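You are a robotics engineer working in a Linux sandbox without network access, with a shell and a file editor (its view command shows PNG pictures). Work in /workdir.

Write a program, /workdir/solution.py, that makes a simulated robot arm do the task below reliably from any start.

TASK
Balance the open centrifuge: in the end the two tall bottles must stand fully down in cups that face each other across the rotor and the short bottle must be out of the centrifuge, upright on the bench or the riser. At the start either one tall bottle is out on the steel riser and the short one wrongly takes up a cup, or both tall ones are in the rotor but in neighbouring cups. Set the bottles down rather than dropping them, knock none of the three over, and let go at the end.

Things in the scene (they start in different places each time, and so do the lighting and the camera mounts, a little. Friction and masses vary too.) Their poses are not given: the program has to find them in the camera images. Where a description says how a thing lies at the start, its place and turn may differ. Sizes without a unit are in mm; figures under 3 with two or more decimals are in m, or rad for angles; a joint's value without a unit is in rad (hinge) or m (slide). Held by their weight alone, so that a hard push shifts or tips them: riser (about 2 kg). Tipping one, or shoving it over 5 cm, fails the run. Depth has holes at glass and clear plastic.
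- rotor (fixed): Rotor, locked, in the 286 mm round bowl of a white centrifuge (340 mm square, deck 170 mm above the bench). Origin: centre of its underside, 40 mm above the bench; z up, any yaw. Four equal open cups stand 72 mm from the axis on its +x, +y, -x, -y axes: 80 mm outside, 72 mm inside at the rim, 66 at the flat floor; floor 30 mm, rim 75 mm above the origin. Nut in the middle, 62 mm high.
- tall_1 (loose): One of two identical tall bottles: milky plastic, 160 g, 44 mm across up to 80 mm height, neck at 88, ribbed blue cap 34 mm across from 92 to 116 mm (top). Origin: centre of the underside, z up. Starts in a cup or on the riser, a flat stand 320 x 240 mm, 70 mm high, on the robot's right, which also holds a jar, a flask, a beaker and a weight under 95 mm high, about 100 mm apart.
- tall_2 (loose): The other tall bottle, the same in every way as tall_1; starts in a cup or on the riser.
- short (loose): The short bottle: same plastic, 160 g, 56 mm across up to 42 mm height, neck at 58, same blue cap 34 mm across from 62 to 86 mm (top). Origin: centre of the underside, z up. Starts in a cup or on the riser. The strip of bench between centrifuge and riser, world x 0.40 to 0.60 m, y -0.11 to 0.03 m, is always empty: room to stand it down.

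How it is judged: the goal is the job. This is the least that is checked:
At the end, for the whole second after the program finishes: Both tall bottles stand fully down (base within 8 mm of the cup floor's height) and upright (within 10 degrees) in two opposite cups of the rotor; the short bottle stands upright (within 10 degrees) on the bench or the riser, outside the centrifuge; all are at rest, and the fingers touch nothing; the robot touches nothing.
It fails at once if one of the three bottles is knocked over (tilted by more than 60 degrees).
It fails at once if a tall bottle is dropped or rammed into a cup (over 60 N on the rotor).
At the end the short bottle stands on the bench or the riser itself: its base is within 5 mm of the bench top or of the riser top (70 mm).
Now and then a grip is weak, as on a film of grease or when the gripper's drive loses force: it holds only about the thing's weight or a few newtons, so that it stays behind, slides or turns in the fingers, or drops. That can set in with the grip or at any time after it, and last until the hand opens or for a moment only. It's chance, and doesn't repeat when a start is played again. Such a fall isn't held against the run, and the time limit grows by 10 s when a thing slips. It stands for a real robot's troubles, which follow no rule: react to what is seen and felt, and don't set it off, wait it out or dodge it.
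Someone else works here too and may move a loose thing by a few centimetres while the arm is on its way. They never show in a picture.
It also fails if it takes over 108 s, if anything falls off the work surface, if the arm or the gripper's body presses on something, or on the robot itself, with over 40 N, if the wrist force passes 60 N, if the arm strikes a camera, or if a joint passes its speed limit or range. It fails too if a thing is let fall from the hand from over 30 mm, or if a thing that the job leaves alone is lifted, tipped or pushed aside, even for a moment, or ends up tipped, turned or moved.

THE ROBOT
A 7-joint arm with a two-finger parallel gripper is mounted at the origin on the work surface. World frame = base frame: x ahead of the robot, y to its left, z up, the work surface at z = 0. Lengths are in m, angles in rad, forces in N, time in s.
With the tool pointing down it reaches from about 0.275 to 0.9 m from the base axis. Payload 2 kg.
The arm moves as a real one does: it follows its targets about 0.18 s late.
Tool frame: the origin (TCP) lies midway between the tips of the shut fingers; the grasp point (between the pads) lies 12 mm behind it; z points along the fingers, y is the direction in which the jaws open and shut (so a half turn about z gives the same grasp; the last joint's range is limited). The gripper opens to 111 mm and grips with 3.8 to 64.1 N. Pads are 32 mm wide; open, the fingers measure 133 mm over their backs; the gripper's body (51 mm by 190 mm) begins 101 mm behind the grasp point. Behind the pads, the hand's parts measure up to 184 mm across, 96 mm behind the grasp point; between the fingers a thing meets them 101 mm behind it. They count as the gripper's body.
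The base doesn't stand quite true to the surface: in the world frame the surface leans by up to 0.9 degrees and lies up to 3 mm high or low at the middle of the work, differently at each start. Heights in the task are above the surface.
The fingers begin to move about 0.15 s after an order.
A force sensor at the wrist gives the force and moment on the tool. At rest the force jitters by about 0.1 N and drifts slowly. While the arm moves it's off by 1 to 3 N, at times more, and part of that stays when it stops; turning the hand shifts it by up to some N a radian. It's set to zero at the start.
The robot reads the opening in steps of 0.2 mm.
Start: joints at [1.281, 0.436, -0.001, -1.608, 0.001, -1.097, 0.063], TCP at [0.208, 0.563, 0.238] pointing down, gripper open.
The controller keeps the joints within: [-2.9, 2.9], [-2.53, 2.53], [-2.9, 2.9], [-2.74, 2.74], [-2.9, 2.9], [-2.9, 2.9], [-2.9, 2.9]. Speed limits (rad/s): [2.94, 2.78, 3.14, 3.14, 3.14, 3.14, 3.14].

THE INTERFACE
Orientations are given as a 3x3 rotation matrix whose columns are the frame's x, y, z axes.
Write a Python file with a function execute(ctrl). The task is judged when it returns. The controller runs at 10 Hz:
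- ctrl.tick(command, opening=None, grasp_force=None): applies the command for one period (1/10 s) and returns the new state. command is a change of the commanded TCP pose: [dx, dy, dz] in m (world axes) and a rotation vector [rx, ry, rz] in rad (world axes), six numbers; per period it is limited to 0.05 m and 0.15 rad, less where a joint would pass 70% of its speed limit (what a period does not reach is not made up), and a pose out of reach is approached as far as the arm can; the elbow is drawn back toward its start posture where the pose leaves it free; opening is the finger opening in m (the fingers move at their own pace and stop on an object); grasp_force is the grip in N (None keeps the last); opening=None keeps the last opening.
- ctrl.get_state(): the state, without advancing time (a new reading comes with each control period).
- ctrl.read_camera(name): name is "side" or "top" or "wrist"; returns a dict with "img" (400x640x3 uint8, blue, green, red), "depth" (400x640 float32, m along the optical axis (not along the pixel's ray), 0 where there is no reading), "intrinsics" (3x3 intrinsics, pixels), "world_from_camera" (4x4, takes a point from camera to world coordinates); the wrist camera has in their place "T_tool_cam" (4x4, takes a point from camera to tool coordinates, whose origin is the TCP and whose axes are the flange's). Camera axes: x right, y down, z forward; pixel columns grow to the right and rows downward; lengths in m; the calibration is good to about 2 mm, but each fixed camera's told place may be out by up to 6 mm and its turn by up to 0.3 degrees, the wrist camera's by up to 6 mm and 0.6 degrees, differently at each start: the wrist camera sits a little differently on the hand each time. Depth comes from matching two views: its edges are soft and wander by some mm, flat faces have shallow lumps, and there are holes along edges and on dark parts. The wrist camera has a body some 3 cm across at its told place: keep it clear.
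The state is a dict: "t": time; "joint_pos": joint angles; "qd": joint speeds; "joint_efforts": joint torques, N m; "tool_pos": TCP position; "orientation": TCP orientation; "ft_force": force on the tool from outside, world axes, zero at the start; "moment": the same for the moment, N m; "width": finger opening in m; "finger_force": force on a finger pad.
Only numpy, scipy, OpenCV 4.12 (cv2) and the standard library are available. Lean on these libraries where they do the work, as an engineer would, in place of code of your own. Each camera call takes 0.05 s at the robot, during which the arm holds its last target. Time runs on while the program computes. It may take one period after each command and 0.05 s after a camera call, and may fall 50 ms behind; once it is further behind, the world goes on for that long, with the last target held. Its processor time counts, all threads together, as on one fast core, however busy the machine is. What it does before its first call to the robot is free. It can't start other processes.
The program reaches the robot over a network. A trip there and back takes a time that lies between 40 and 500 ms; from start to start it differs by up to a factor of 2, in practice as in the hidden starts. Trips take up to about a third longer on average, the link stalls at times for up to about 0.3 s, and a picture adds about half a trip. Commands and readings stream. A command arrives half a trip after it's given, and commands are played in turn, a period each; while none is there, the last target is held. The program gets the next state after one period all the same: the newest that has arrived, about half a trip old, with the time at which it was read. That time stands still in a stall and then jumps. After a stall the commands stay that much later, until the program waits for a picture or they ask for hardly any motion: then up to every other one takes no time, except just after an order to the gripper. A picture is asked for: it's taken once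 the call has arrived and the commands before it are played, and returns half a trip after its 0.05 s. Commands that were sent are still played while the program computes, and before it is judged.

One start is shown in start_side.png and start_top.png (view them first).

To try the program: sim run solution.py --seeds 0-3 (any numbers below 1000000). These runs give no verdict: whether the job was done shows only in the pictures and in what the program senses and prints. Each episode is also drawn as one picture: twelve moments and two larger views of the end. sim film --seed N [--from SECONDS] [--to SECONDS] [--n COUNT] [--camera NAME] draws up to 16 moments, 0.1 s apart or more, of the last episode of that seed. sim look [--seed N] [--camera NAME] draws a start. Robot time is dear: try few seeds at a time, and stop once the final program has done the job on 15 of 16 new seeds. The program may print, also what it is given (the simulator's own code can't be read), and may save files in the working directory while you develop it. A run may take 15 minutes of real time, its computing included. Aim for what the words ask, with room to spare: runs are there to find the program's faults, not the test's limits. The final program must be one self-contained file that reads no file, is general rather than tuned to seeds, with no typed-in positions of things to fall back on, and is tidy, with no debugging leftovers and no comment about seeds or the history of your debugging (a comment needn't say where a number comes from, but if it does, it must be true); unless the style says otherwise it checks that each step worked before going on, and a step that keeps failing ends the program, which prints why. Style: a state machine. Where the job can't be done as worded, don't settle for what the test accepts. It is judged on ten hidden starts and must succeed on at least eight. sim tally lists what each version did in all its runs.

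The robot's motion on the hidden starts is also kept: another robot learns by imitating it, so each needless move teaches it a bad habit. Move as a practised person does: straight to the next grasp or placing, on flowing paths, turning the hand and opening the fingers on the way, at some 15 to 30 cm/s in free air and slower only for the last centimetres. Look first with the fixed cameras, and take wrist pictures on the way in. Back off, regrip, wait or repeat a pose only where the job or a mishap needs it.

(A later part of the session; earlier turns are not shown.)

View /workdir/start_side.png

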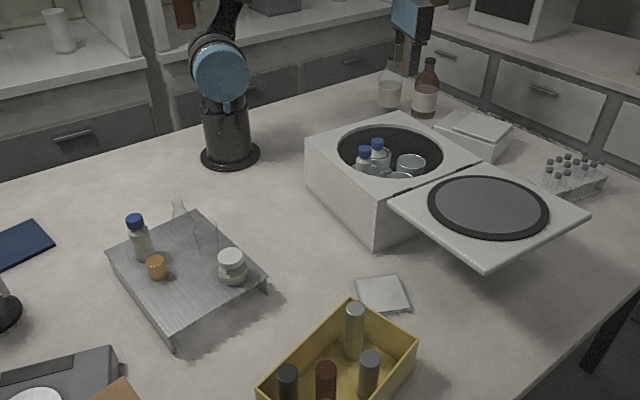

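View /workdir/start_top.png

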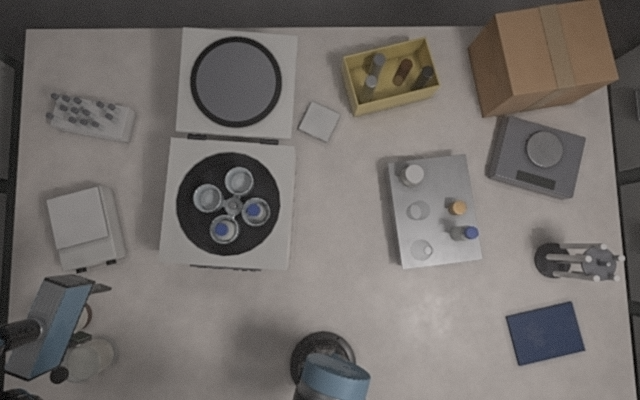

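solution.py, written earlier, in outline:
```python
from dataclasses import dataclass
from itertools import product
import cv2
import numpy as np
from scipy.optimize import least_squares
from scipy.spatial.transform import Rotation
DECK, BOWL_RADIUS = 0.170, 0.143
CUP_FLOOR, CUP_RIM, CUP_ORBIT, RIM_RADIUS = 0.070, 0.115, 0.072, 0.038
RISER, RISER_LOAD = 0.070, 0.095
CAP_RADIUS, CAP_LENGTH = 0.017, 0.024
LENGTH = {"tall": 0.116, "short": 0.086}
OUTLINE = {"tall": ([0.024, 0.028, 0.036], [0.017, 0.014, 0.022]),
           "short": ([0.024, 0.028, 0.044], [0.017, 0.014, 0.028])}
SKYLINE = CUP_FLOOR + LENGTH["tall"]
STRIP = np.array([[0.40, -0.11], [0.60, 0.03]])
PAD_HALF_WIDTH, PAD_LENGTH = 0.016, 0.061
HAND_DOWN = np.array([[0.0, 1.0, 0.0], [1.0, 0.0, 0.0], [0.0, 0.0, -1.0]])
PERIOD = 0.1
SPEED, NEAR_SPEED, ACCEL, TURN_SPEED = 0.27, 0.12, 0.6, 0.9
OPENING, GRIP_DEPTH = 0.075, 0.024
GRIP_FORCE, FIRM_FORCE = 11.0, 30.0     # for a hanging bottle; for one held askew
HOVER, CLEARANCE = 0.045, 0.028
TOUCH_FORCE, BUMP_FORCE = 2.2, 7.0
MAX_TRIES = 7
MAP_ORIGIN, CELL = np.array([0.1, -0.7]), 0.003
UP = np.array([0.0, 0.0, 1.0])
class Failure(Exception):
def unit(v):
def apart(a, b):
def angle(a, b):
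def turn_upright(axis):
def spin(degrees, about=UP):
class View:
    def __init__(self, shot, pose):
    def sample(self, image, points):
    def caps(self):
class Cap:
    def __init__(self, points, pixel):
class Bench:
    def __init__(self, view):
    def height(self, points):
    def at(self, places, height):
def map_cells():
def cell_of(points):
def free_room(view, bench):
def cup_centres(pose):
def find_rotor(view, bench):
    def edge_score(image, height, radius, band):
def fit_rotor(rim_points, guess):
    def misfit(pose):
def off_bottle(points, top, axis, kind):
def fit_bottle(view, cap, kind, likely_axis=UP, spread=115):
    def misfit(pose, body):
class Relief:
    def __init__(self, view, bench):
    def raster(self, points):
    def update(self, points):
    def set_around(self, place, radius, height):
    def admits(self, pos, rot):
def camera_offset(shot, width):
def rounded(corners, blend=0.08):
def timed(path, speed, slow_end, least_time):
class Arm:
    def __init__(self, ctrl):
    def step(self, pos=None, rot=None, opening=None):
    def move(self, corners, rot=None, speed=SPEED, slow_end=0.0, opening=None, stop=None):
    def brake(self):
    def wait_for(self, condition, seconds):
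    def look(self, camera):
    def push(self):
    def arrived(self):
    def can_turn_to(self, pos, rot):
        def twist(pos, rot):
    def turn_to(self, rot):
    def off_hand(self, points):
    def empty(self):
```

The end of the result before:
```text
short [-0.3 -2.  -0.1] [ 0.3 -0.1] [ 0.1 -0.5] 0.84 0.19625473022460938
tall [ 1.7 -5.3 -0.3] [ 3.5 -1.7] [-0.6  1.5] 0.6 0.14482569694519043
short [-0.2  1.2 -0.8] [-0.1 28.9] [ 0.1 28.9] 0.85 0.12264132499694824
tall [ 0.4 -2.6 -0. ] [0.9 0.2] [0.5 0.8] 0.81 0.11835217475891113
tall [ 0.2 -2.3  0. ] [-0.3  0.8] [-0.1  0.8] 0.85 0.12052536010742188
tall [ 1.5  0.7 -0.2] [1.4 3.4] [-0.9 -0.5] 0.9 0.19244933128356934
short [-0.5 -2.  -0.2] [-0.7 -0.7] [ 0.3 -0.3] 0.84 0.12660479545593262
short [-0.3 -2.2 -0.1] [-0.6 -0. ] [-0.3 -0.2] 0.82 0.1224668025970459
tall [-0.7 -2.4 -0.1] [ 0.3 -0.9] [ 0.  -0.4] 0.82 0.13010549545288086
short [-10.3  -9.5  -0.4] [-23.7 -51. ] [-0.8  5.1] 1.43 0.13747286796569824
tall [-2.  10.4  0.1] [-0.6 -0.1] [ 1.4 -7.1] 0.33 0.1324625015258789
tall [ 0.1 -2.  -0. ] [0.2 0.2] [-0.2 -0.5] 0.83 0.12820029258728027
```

```bash
cd /workdir; cat > t5.py <<'E'
from solution import *
import pickle,glob
np.set_printoptions(precision=3,suppress=True)
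for f in sorted(glob.glob('data/r*.pkl')):
  sh=pickle.load(open(f,'rb'))[1];b=Bench(View(sh[0][1],sh[0][1]['world_from_camera']))
  for n,w,s in sh:
    T=np.eye(4);T[:3,:3]=s['orientation'];T[:3,3]=s['tool_pos'];v=View(w,T@w['T_tool_cam'] if n=='wrist' else w['world_from_camera'])
    for c in v.caps():
        h=b.height(c.top)
        if h>.025 and min(abs(h-x) for x in(.186,.156,.086))>.016 and np.linalg.norm(c.top-s['tool_pos'])>.04: print(f,n,round(s['t'],1),c.top,round(h,3),round(c.visible,2),len(c.points))
E
python3 t5.py; sim run inj.py --seeds 1,5,6,0 2>&1 | grep -v -e drawn -e printed | cut -c1-420
```

```text
seed 1: ran (14.45 s, 0.37 s of it while the program computed)
  peaks (forces smoothed over 0.04 s; joint_speed as a share of its limit): {'wrist_N': 7.38, 'joint_speed': 0.24}
    rotor [0.475 0.197 1.08 ] [('tall', array([ 0.659, -0.181,  0.175])), ('tall', array([0.54 , 0.163, 0.178])), ('short', array([0.505, 0.263, 0.149]))]
    reach shift [ 4.06  -6.874  8.009] cam [-3.067 -2.748 -1.294] rotor [0.48  0.19  1.124]
    INJECT 6.6333 [ 0.568 -0.004  0.267]
    7.7 s: the bottle slipped out
    DBG found wrist [0.586 0.005 0.042] 0.04420640123712504
    10.4 s: the bottle is not where it was
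    DBG found side [ 0.594 -0.001  0.041] 0.041692649341459734
    DBG size_up [0.58  0.013 0.028] 0.027708855118161096 [-0.571  0.821 -0.004]
    reach shift [0. 0. 0.] cam [-3.067 -2.748 -1.294] rotor [0.479 0.189 1.111]
    Traceback (most recent call last):
      File "/workdir/inj.py", line 26, in execute
        st=st();tr.append(f'{n}@{t0:.1f}')
      File "/workdir/solution.py", line 859, in retake
        raise Failure(f"the {bottle.kind} bottle lies where the hand cannot get at its cap")
    sol.Failure: the short bottle lies where the hand cannot get at its cap
    survey@0.0 plan@0.3 reach@0.3 grasp@3.2 carry@4.9 lost@7.4 search@7.7 size_up@8.6 search@10.4 size_up@11.7 plan@12.7 reach@12.7
    /workdir/data/r219649487.pkl
seed 5: ran (22.8 s, 0.29 s of it while the program computed)
  peaks (forces smoothed over 0.04 s; joint_speed as a share of its limit): {'wrist_N': 19.25, 'joint_speed': 0.24}
    rotor [0.484 0.356 0.21 ] [('short', array([0.503, 0.283, 0.157])), ('tall', array([ 0.435, -0.181,  0.181])), ('tall', array([0.421, 0.331, 0.188]))]
    reach shift [1.501 3.498 1.375] cam [3.831 2.792 1.254] rotor [0.487 0.355 0.238]
    DBG place 8.6 inhand [ 0.119 -0.048 22.922] tilt 0.4 end [459.881  -6.952  61.668]
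    DBG touch 10.4 dz 0.2 f 11.0
    reach shift [ 3.844 -0.625 -0.015] cam [3.831 2.792 1.254] rotor [0.487 0.355 0.238]
    INJECT 16.5667 [ 0.473 -0.021  0.305]
    17.9 s: the bottle slipped out
    DBG found side [0.571 0.142 0.041] 0.03992542302358325
    DBG size_up [0.557 0.156 0.023] 0.022342987191219136 [-0.662  0.75   0.012]
    reach shift [0. 0. 0.] cam [3.831 2.792 1.254] rotor [0.487 0.355 0.238]
    Traceback (most recent call last):
      File "/workdir/inj.py", line 26, in execute
        st=st();tr.append(f'{n}@{t0:.1f}')
      File "/workdir/solution.py", line 859, in retake
        raise Failure(f"the {bottle.kind} bottle lies where the hand cannot get at its cap")
    sol.Failure: the tall bottle lies where the hand cannot get at its cap
    survey@0.0 plan@0.4 reach@0.4 grasp@3.2 carry@5.0 set_down@7.7 release@10.4 plan@11.0 reach@11.0 grasp@13.6 carry@15.3 lost@17.5 search@17.9 size_up@19.3 plan@21.1 reach@21.1
    /workdir/data/r219654340.pkl
seed 6: ran (21.84 s, 0.32 s of it while the program computed)
  peaks (forces smoothed over 0.04 s; joint_speed as a share of its limit): {'wrist_N': 22.72, 'joint_speed': 0.23}
    rotor [0.457 0.269 0.84 ] [('tall', array([ 0.54 , -0.205,  0.198])), ('short', array([0.509, 0.324, 0.167])), ('tall', array([0.406, 0.317, 0.199]))]
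    reach shift [ 2.359  6.655 -6.516] cam [-0.821  3.189 -4.545] rotor [0.462 0.274 0.822]
    DBG place 8.3 inhand [-0.521  0.327 22.8  ] tilt 0.7 end [532.521 -61.327  66.564]
    DBG touch 10.1 dz -0.1 f 6.5
    reach shift [ 3.865 -2.064 -2.285] cam [-0.821  3.189 -4.545] rotor [0.462 0.274 0.822]
    INJECT 15.9083 [ 0.532 -0.03   0.311]
    17.1 s: the bottle slipped out
    DBG found side [0.4   0.059 0.033] 0.02662206071347547
    DBG size_up [0.386 0.062 0.029] 0.022963337936692634 [-0.968  0.248  0.021]
    reach shift [0. 0. 0.] cam [-0.821  3.189 -4.545] rotor [0.461 0.273 0.819]
    Traceback (most recent call last):
      File "/workdir/inj.py", line 26, in execute
        st=st();tr.append(f'{n}@{t0:.1f}')
      File "/workdir/solution.py", line 859, in retake
        raise Failure(f"the {bottle.kind} bottle lies where the hand cannot get at its cap")
    sol.Failure: the tall bottle lies where the hand cannot get at its cap
    survey@0.0 plan@0.2 reach@0.2 grasp@3.0 carry@4.7 set_down@7.7 release@10.1 plan@10.6 reach@10.6 grasp@12.8 carry@14.5 lost@16.7 search@17.1 size_up@18.3 plan@20.1 reach@20.1
    /workdir/data/r219653057.pkl
seed 0: ran (16.68 s, 0.07 s of it while the program computed)
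  peaks (forces smoothed over 0.04 s; joint_speed as a share of its limit): {'wrist_N': 9.39, 'joint_speed': 0.23}
    rotor [0.622 0.236 1.32 ] [('tall', array([0.644, 0.301, 0.195])), ('short', array([ 0.563, -0.355,  0.159])), ('tall', array([0.553, 0.252, 0.194]))]
    reach shift [-2.826  6.155 -1.029] cam [-3.707  3.038 -1.441] rotor [0.619 0.238 1.34 ]
    INJECT 5.625 [0.571 0.221 0.256]
    5.9 s: the bottle slipped out
    reach shift [-0.767 -0.409 -0.263] cam [-3.707  3.038 -1.441] rotor [0.618 0.238 1.339]
    DBG place 10.8 inhand [-0.282 -0.033 22.567] tilt 0.6 end [601.708 167.84  170.391]
    DBG touch 13.4 dz -0.9 f 4.3
    15.3 s: the centrifuge is balanced
    survey@0.0 plan@0.3 reach@0.3 grasp@3.2 carry@4.9 lost@5.6 reach@5.9 grasp@7.3 carry@8.9 set_down@10.1 release@13.4 plan@13.9 inspect@13.9
    /workdir/data/r219653451.pkl
4 run
```

```bash
cd /workdir; wc -l solution.py; python3 - <<'E'
import pickle,cv2,numpy as np
r=[]
for f in('219649487','219654340','219653057'):
    sh=pickle.load(open(f'data/r{f}.pkl','rb'))[1]
    r.append(np.hstack([x[1]['img'] for x in sh[-3:]]))
cv2.imwrite('a.png',np.vstack(r))
E
```

View /workdir/a.png

```text
903 solution.py
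```

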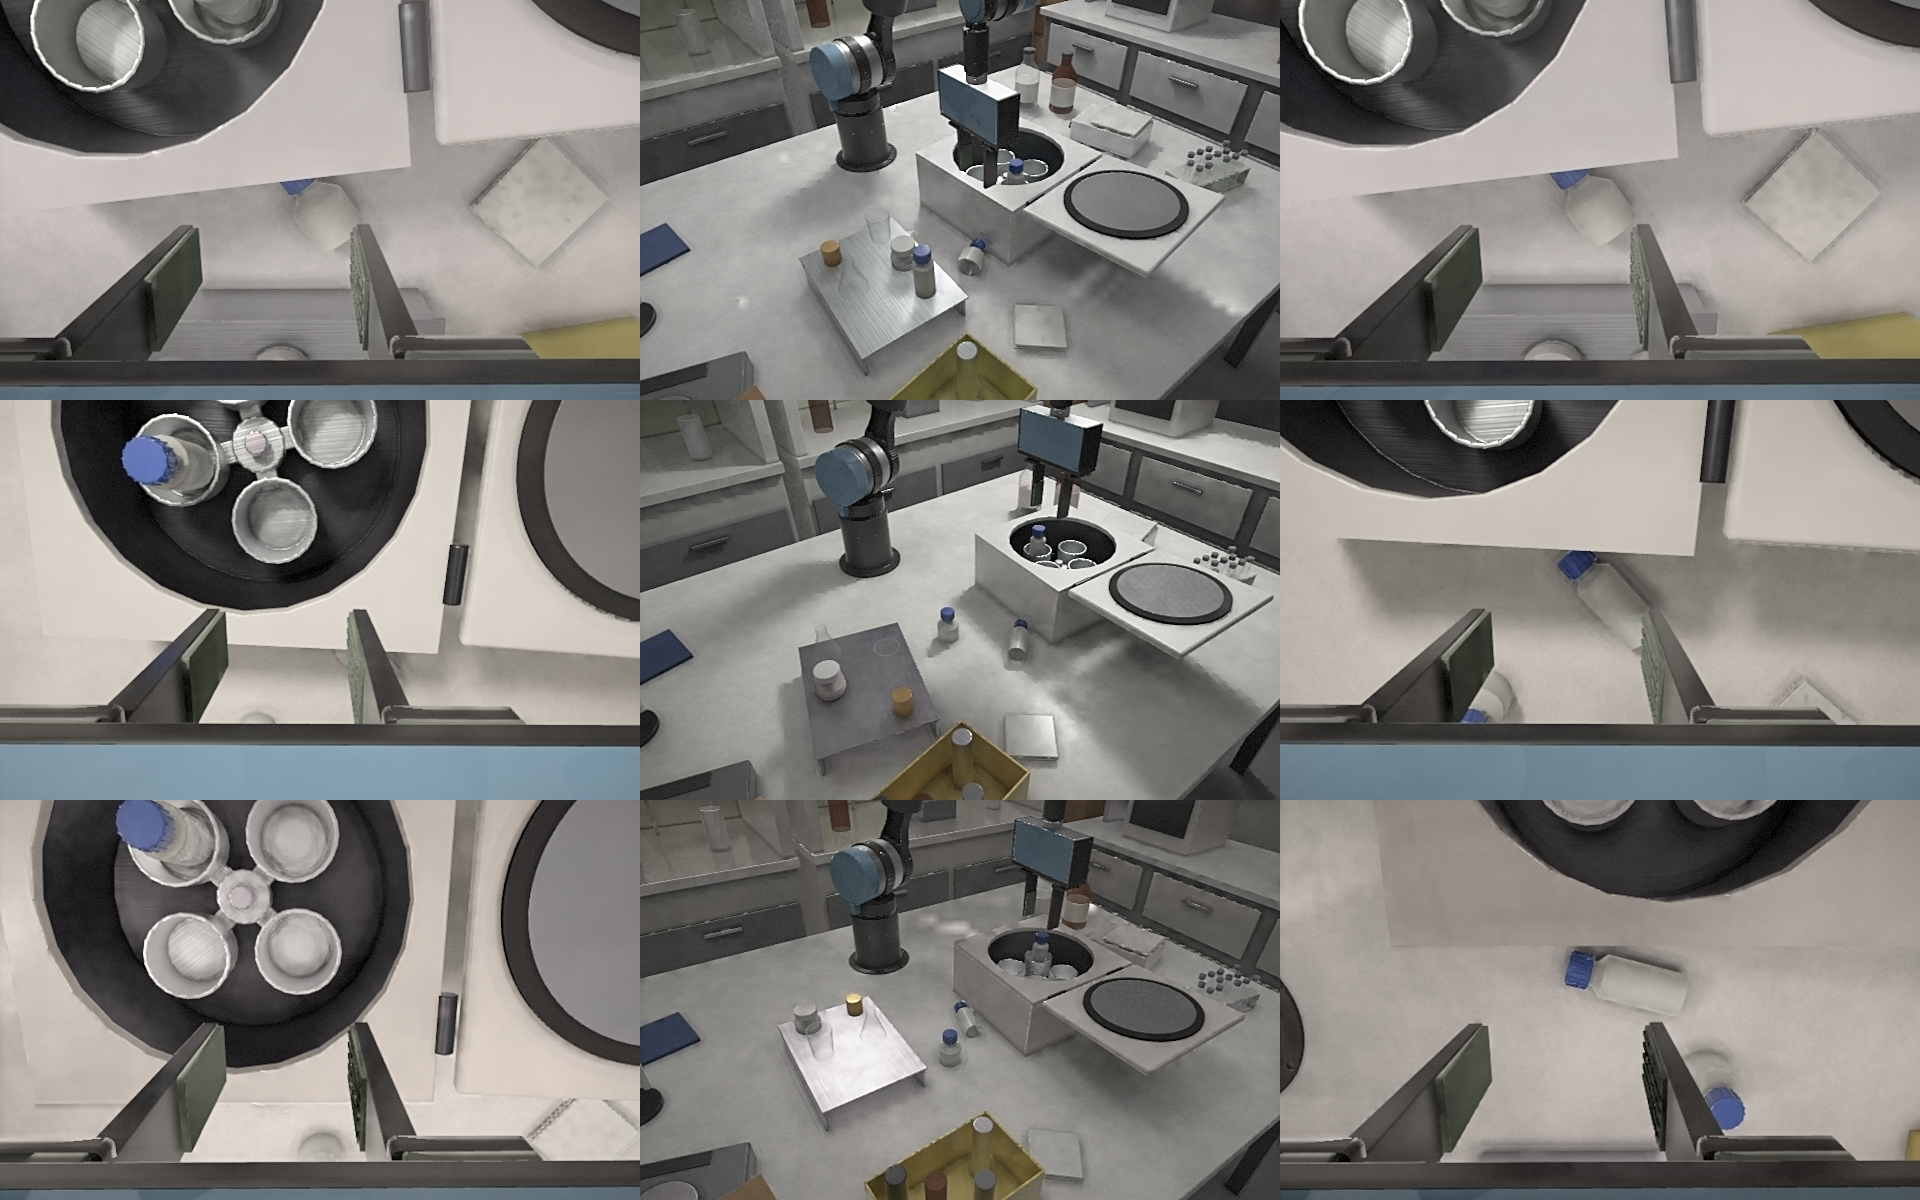

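```bash
cd /workdir; cat > rp.py <<'E'
import solution as S,pickle,numpy as np,io,contextlib
from solution import *
np.set_printoptions(precision=3,suppress=True)
class R:
    def __init__(s,f):
        s.log,s.shots=pickle.load(open(f,'rb'));s.st=dict(s.shots[0][2]);s.i=s.k=0
    def get_state(s): return s.st
    def tick(s,c,**k): s.st=s.log[s.i][2];s.i+=1;return s.st
    def read_camera(s,n):
        m,r,s.st=s.shots[s.k];s.k+=1;assert m==n;return r
def replay(f):
    j=Job(R(f))
    try:
        with contextlib.redirect_stdout(io.StringIO()): j.run()
    except (Failure,IndexError,AssertionError) as e: print(repr(e))
    return j
if __name__=='__main__':
  ims=[]
  for f in('219649487','219654340','219653057'):
    j=replay(f'data/r{f}.pkl');b=j.bottle;print(b)
    across=unit(np.cross(UP,b.axis));ok=[]
    for s in np.arange(.012,LENGTH[b.kind],.012):
      for jaw in(across,-across):
        for tilt in range(-60,61,10):
          for roll in(0,10,-10,20,-20,30,-30):
            rot=spin(roll,b.axis)@spin(tilt,across)@np.c_[np.cross(jaw,-UP),jaw,-UP];pos=b.top-s*b.axis+.008*rot[:,2]
            if j.relief.admits(pos,rot): ok.append((round(s,3).item(),tilt,roll,bool(j.arm.can_turn_to(pos,rot))))
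    print(len(ok),ok[:40])
    ims.append(cv2.applyColorMap(np.clip(np.where(j.relief.glass,.165,j.relief.heights)/.2*255,0,255).astype(np.uint8),cv2.COLORMAP_TURBO)[::-1,::-1][60:,100:400])
  cv2.imwrite('a.png',cv2.resize(np.hstack(ims),None,fx=2,fy=2,interpolation=0))
E
python3 rp.py
```

View /workdir/a.png

```text
Failure('the short bottle lies where the hand cannot get at its cap')
Bottle(kind='short', top=array([0.58 , 0.013, 0.028]), axis=array([-0.571,  0.821, -0.004]), checked=True)
24 [(0.048, -10, -10, False), (0.06, 0, -20, True), (0.06, -20, 0, False), (0.06, -10, 0, False), (0.06, -10, 10, False), (0.06, -10, -10, False), (0.06, 0, -20, False), (0.072, 0, 0, True), (0.072, 0, -10, True), (0.072, 0, -20, True), (0.072, 10, -20, True), (0.072, -10, 0, False), (0.072, 0, 0, False), (0.072, 0, -10, False), (0.072, 0, -20, False), (0.084, 0, 0, True), (0.084, 0, 10, True), (0.084, 10, -10, True), (0.084, 10, -20, True), (0.084, -10, 0, False), (0.084, 0, 0, False), (0.084, 0, 10, False), (0.084, 0, -10, False), (0.084, 0, -20, False)]
Failure('the tall bottle lies where the hand cannot get at its cap')
Bottle(kind='tall', top=array([0.557, 0.156, 0.023]), axis=array([-0.662,  0.75 ,  0.012]), checked=True)
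45 [(0.072, -30, 0, True), (0.072, -20, 0, True), (0.072, -10, 0, True), (0.072, -10, -10, True), (0.072, -40, 0, True), (0.072, -30, 0, True), (0.072, -20, 0, True), (0.072, -10, 0, True), (0.072, -10, -10, True), (0.084, -20, 0, True), (0.084, -10, 0, True), (0.084, -10, -10, True), (0.084, -40, 0, True), (0.084, -30, 0, True), (0.084, -20, 0, True), (0.084, -10, 0, True), (0.084, -10, -10, True), (0.096, -20, 0, True), (0.096, -10, 0, True), (0.096, -10, 10, True), (0.096, -10, -10, True), (0.096, 0, 0, True), (0.096, 0, -10, True), (0.096, -40, 0, True), (0.096, -30, 0, True), (0.096, -20, 0, True), (0.096, -10, 0, True), (0.096, -10, 10, True), (0.096, -10, -10, True), (0.096, 0, 0, True), (0.096, 0, -10, True), (0.108, -20, 0, True), (0.108, -10, 0, True), (0.108, -10, 10, True), (0.108, -10, -10, True), (0.108, 0, 0, True), (0.108, 0, -10, True), (0.108, 10, -10, True), (0.108, -30, 0, True), (0.108, -20, 0, True)]
Failure('the tall bottle lies where the hand cannot get at its cap')
Bottle(kind='tall', top=array([0.386, 0.062, 0.029]), axis=array([-0.968,  0.248,  0.021]), checked=True)
0 []
```

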